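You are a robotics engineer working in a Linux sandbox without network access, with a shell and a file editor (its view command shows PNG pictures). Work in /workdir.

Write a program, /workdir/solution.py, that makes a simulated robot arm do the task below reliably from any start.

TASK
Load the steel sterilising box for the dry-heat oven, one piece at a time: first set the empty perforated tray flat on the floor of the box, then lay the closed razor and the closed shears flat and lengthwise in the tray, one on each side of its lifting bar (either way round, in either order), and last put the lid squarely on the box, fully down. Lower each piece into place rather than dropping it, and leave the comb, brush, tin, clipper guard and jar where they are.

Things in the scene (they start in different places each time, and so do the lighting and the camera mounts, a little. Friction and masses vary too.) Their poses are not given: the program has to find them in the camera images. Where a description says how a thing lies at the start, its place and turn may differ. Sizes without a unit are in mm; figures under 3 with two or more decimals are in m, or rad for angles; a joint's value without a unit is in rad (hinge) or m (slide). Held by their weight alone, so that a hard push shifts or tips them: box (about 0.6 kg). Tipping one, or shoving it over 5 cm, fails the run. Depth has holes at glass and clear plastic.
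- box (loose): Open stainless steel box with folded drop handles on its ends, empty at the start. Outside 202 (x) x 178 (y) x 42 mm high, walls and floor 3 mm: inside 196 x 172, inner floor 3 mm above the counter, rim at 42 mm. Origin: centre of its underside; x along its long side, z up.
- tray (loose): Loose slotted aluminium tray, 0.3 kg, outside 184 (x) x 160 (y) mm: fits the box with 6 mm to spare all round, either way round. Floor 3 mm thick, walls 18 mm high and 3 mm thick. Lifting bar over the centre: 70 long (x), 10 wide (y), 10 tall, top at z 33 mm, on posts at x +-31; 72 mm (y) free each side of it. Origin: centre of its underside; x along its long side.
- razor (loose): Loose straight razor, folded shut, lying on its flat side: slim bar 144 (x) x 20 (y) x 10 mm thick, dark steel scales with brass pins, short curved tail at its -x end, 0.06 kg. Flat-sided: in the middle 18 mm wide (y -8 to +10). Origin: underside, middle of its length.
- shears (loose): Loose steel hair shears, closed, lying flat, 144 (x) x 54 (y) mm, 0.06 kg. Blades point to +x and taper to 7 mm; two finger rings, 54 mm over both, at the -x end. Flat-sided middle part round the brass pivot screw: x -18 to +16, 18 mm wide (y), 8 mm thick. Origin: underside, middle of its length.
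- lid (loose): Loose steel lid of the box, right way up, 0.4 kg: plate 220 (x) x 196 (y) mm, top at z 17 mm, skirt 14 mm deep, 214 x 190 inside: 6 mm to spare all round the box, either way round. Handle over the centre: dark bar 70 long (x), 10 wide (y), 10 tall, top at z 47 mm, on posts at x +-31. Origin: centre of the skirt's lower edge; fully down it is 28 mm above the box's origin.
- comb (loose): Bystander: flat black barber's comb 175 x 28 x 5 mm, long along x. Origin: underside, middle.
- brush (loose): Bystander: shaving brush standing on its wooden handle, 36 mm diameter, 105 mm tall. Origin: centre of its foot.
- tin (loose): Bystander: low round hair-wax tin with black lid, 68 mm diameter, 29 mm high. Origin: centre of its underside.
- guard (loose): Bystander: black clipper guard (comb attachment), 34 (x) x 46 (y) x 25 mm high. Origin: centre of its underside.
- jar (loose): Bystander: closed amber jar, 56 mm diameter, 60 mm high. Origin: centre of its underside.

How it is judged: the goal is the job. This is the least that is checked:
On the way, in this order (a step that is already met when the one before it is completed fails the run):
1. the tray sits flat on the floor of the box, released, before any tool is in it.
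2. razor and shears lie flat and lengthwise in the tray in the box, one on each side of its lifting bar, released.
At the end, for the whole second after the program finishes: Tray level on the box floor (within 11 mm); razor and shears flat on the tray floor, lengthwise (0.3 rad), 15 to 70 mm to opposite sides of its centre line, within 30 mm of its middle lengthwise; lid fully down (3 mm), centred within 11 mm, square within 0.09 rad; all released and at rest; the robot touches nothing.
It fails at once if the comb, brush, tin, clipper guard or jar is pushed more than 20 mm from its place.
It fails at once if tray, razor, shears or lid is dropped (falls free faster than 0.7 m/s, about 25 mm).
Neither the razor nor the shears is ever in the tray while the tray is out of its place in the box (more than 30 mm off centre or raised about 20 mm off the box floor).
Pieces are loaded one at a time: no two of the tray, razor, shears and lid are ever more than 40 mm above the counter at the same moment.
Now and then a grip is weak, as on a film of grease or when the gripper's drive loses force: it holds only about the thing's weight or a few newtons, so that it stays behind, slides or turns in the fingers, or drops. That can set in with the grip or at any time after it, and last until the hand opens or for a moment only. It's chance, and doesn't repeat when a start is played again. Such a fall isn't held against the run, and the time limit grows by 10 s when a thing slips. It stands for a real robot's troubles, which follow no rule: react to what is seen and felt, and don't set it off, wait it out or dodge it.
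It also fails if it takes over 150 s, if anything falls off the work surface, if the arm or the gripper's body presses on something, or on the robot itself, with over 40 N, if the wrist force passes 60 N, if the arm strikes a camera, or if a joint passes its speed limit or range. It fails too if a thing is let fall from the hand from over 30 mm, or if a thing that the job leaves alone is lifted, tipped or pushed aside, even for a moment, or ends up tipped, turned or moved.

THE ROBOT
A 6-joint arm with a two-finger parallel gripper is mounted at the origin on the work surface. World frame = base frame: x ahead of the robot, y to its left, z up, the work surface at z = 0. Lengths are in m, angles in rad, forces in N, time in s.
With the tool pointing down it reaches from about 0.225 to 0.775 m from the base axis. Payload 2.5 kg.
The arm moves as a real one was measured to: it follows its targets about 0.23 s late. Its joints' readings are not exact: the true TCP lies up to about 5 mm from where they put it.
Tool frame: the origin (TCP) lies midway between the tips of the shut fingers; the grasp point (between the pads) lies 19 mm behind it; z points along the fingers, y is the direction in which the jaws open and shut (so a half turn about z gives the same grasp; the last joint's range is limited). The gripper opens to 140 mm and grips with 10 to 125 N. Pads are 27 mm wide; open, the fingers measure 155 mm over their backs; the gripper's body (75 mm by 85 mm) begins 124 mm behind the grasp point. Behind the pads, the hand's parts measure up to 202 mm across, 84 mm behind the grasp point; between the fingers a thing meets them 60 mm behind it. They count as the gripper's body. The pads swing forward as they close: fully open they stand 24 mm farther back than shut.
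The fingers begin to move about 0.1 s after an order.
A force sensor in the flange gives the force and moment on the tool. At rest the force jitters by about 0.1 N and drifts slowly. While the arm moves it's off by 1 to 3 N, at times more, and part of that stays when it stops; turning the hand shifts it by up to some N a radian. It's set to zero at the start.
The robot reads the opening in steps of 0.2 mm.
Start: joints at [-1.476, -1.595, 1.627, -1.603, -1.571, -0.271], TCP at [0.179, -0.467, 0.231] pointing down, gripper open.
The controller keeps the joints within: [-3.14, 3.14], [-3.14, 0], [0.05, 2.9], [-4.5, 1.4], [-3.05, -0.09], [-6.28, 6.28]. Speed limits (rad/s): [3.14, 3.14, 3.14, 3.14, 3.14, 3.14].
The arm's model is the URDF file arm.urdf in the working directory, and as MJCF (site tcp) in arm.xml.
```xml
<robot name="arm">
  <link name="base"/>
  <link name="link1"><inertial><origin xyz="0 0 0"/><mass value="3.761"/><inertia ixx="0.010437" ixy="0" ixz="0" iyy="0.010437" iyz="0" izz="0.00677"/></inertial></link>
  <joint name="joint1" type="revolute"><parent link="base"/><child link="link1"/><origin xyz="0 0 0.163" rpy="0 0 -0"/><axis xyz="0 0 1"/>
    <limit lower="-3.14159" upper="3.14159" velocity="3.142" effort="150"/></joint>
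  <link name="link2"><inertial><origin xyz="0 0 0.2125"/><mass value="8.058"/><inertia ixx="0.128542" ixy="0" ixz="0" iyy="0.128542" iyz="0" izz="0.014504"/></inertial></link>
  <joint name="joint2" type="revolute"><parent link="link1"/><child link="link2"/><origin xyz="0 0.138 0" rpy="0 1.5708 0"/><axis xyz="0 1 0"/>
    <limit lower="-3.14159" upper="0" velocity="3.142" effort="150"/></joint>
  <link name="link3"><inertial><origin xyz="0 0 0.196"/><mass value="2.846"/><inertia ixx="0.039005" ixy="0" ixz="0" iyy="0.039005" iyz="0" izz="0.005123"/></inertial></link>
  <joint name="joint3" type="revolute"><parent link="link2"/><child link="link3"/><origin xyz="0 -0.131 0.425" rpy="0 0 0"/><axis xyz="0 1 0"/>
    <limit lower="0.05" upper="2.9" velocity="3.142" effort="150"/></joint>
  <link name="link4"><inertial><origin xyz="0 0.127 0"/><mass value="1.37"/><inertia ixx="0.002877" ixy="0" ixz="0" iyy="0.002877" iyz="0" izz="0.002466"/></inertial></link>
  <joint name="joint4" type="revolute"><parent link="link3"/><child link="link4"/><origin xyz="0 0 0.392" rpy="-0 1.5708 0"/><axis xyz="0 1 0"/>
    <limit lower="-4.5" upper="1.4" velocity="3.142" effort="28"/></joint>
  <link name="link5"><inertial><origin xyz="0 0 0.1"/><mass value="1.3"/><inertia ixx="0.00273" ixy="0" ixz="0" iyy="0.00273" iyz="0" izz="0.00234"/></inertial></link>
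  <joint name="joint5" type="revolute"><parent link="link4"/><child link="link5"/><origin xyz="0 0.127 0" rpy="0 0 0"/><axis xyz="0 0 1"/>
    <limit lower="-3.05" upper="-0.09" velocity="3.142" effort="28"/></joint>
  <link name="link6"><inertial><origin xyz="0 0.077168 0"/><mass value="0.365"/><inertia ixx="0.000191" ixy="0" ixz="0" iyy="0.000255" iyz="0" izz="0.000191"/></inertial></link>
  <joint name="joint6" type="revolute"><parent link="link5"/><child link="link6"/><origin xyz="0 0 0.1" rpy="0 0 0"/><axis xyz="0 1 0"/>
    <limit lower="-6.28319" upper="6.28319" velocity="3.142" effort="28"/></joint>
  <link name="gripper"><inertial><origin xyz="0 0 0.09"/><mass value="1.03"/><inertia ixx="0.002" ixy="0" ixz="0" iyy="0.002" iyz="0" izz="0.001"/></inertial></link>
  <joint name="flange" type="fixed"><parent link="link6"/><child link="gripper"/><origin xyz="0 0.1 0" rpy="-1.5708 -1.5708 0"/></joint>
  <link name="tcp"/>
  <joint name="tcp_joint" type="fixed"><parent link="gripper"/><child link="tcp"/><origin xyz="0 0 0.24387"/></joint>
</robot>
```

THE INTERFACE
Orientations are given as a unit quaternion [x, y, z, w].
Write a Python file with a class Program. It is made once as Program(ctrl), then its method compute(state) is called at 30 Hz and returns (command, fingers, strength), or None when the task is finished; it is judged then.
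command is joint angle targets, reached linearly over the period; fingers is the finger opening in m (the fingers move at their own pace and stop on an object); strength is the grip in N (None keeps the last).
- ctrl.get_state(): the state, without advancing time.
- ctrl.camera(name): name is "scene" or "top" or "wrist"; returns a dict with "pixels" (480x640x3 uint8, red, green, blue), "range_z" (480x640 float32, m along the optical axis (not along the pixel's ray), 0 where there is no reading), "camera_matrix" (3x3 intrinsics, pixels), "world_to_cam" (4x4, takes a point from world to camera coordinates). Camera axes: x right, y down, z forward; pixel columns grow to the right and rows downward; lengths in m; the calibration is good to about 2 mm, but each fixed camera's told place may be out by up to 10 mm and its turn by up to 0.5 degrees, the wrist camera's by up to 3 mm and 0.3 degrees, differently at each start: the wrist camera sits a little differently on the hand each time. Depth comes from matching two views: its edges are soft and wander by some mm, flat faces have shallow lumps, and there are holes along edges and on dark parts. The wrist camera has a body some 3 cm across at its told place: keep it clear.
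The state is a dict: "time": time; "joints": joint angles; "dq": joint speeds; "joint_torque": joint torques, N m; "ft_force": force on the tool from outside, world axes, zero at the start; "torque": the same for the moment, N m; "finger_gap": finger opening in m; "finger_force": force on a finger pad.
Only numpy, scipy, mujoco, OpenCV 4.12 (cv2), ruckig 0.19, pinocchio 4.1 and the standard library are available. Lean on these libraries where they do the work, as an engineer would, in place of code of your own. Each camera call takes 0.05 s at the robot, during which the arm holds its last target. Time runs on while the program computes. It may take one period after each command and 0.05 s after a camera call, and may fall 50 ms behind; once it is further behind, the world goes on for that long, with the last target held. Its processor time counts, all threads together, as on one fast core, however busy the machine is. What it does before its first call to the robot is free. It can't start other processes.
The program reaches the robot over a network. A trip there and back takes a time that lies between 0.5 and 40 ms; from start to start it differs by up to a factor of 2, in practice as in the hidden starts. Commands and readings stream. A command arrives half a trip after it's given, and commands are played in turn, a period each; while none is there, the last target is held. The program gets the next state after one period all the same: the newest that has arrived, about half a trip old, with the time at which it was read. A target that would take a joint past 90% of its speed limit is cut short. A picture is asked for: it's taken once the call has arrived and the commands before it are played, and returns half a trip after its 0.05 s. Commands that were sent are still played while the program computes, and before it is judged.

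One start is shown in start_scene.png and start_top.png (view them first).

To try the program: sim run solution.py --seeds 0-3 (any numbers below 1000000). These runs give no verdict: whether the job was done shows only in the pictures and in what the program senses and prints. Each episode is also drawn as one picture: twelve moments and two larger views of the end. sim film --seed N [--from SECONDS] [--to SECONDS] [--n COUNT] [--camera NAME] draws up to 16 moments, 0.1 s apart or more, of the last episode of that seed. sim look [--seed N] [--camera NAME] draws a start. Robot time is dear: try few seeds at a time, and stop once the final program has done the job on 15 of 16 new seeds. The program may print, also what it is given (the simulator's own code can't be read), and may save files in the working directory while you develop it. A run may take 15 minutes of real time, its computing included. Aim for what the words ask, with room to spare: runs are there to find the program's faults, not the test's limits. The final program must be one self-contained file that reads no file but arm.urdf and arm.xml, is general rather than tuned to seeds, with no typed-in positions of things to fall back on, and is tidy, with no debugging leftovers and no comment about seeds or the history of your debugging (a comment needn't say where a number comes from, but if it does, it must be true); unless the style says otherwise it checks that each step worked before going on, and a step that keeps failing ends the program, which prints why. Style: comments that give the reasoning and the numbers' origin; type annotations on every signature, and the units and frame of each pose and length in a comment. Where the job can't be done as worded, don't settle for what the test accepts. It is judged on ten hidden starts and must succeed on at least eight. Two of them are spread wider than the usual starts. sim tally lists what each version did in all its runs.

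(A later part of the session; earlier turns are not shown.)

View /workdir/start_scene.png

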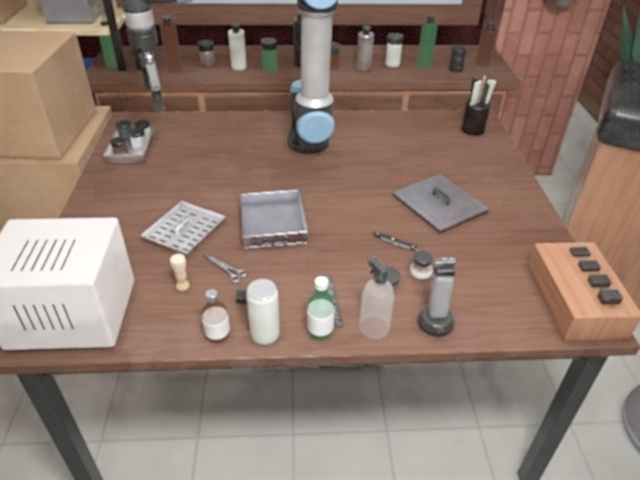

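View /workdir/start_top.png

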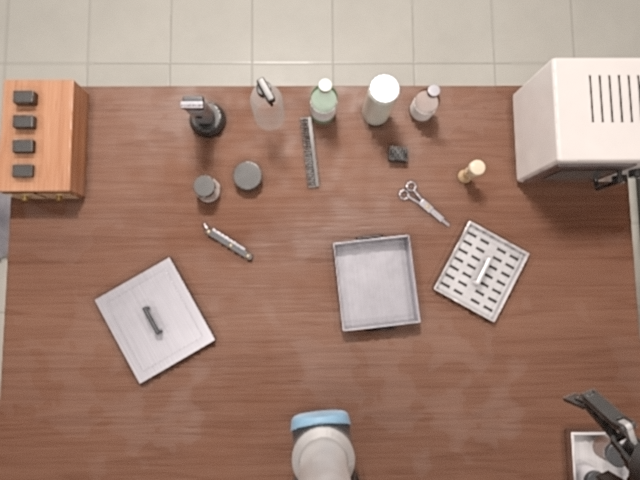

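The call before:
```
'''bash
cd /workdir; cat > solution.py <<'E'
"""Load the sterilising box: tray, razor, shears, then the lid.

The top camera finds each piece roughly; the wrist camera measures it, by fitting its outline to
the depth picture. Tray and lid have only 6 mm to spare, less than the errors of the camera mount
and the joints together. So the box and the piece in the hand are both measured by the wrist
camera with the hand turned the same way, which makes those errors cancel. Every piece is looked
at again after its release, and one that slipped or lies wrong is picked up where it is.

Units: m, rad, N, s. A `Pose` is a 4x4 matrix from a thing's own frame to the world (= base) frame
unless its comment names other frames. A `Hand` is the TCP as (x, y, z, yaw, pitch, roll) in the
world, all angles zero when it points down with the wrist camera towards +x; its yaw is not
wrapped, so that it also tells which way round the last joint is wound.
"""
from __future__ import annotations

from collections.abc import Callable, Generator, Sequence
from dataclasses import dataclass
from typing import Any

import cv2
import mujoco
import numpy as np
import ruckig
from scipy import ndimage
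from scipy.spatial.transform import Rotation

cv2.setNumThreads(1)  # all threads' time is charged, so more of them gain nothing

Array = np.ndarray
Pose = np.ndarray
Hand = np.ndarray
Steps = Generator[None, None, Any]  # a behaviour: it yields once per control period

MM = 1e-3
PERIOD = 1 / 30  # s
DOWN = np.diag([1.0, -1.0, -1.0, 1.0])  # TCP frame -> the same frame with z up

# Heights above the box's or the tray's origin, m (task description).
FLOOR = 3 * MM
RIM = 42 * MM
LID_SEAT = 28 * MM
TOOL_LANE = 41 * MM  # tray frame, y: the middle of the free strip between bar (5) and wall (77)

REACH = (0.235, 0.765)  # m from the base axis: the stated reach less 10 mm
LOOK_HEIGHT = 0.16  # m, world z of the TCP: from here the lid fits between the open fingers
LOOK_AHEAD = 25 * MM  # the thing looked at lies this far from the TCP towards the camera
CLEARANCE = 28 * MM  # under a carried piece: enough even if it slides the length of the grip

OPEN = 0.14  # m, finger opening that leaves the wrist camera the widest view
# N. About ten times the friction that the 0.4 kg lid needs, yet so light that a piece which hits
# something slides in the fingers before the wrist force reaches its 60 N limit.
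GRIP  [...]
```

View /workdir/dev/m.png

```text
import 0.6676769256591797
dev/s_3179ce.pkl 8.684718531000001
dev/s_3cb89b.pkl 8.145219316999999
dev/s_4f7d40.pkl 7.9934143020000015
dev/s_5919ff.pkl 8.093330086999998
dev/s_706af0.pkl 7.910173596
dev/s_710a44.pkl 8.038597392999996
dev/s_baf946.pkl 8.900097637999998
dev/s_bcbeaf.pkl 8.469117484999998
dev/s_bef24a.pkl 9.47333156900001
dev/s_bf8c84.pkl 10.019909358000007
dev/s_cc5155.pkl 10.215895662999998
dev/s_d88815.pkl 9.238752054000003
dev/s_fed970.pkl 9.819221240000005
dev/s_feef93.pkl 9.449828750999998
box box [ 0.4336 -0.4298  0.0062 -0.0406 -0.0041 -0.0044] 0.99 0.07 0.45
box180 box [ 0.2374 -0.4239  0.0052 -0.0356 -0.0035 -0.0055] 0.3 0.05 0.44
razor razor [ 0.565  -0.2212  0.0058  2.7928  0.0034 -0.0101] 0.99 0.05 0.51
razor shears [ 0.6007 -0.2345  0.0081  2.7626 -0.0465 -0.0026] 0.54 0.05 0.5
razorlow razor [ 0.5658 -0.2214  0.0055  2.7868  0.0066 -0.0032] 0.98 0.05 0.53
lid lid [ 0.5854  0.0288  0.0067  0.2405 -0.0052 -0.0012] 0.96 0.05 0.48
lid tray [ 0.5732  0.0255  0.021   0.2543 -0.0066 -0.0008] 0.16 0.05 0.47
lid box [ 0.5501  0.0246  0.0057  0.0836 -0.0054 -0.0001] 0.0 0.05 0.42
lid razor [0.6774 0.0799 0.0133 1.8078 0.0018 0.0046] 0.45 0.05 0.5
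tray tray [ 0.5961  0.3408  0.0065  1.4431 -0.004  -0.0037] 0.98 0.05 0.39
tray box [ 0.5495  0.342   0.0065 -0.1119 -0.0056  0.0043] 0.0 0.05 0.4
tray lid [ 0.6251  0.3375 -0.0079  2.9872 -0.0091 -0.0046] 0.02 0.05 0.44
tray razor [ 0.5876  0.305   0.029   1.3989 -0.0029 -0.0082] 0.09 0.05 0.48
shears shears [ 0.4665  0.2806  0.0057 -1.5896  0.0064 -0.0068] 0.98 0.05 0.57
shears razor [ 0.525   0.1096  0.0121 -2.886   0.0059  0.0008] 0.52 0.05 0.53
shearslow shears [ 0.4687  0.2809  0.0056 -1.5938  0.0038 -0.0078] 0.99 0.05 0.5
```

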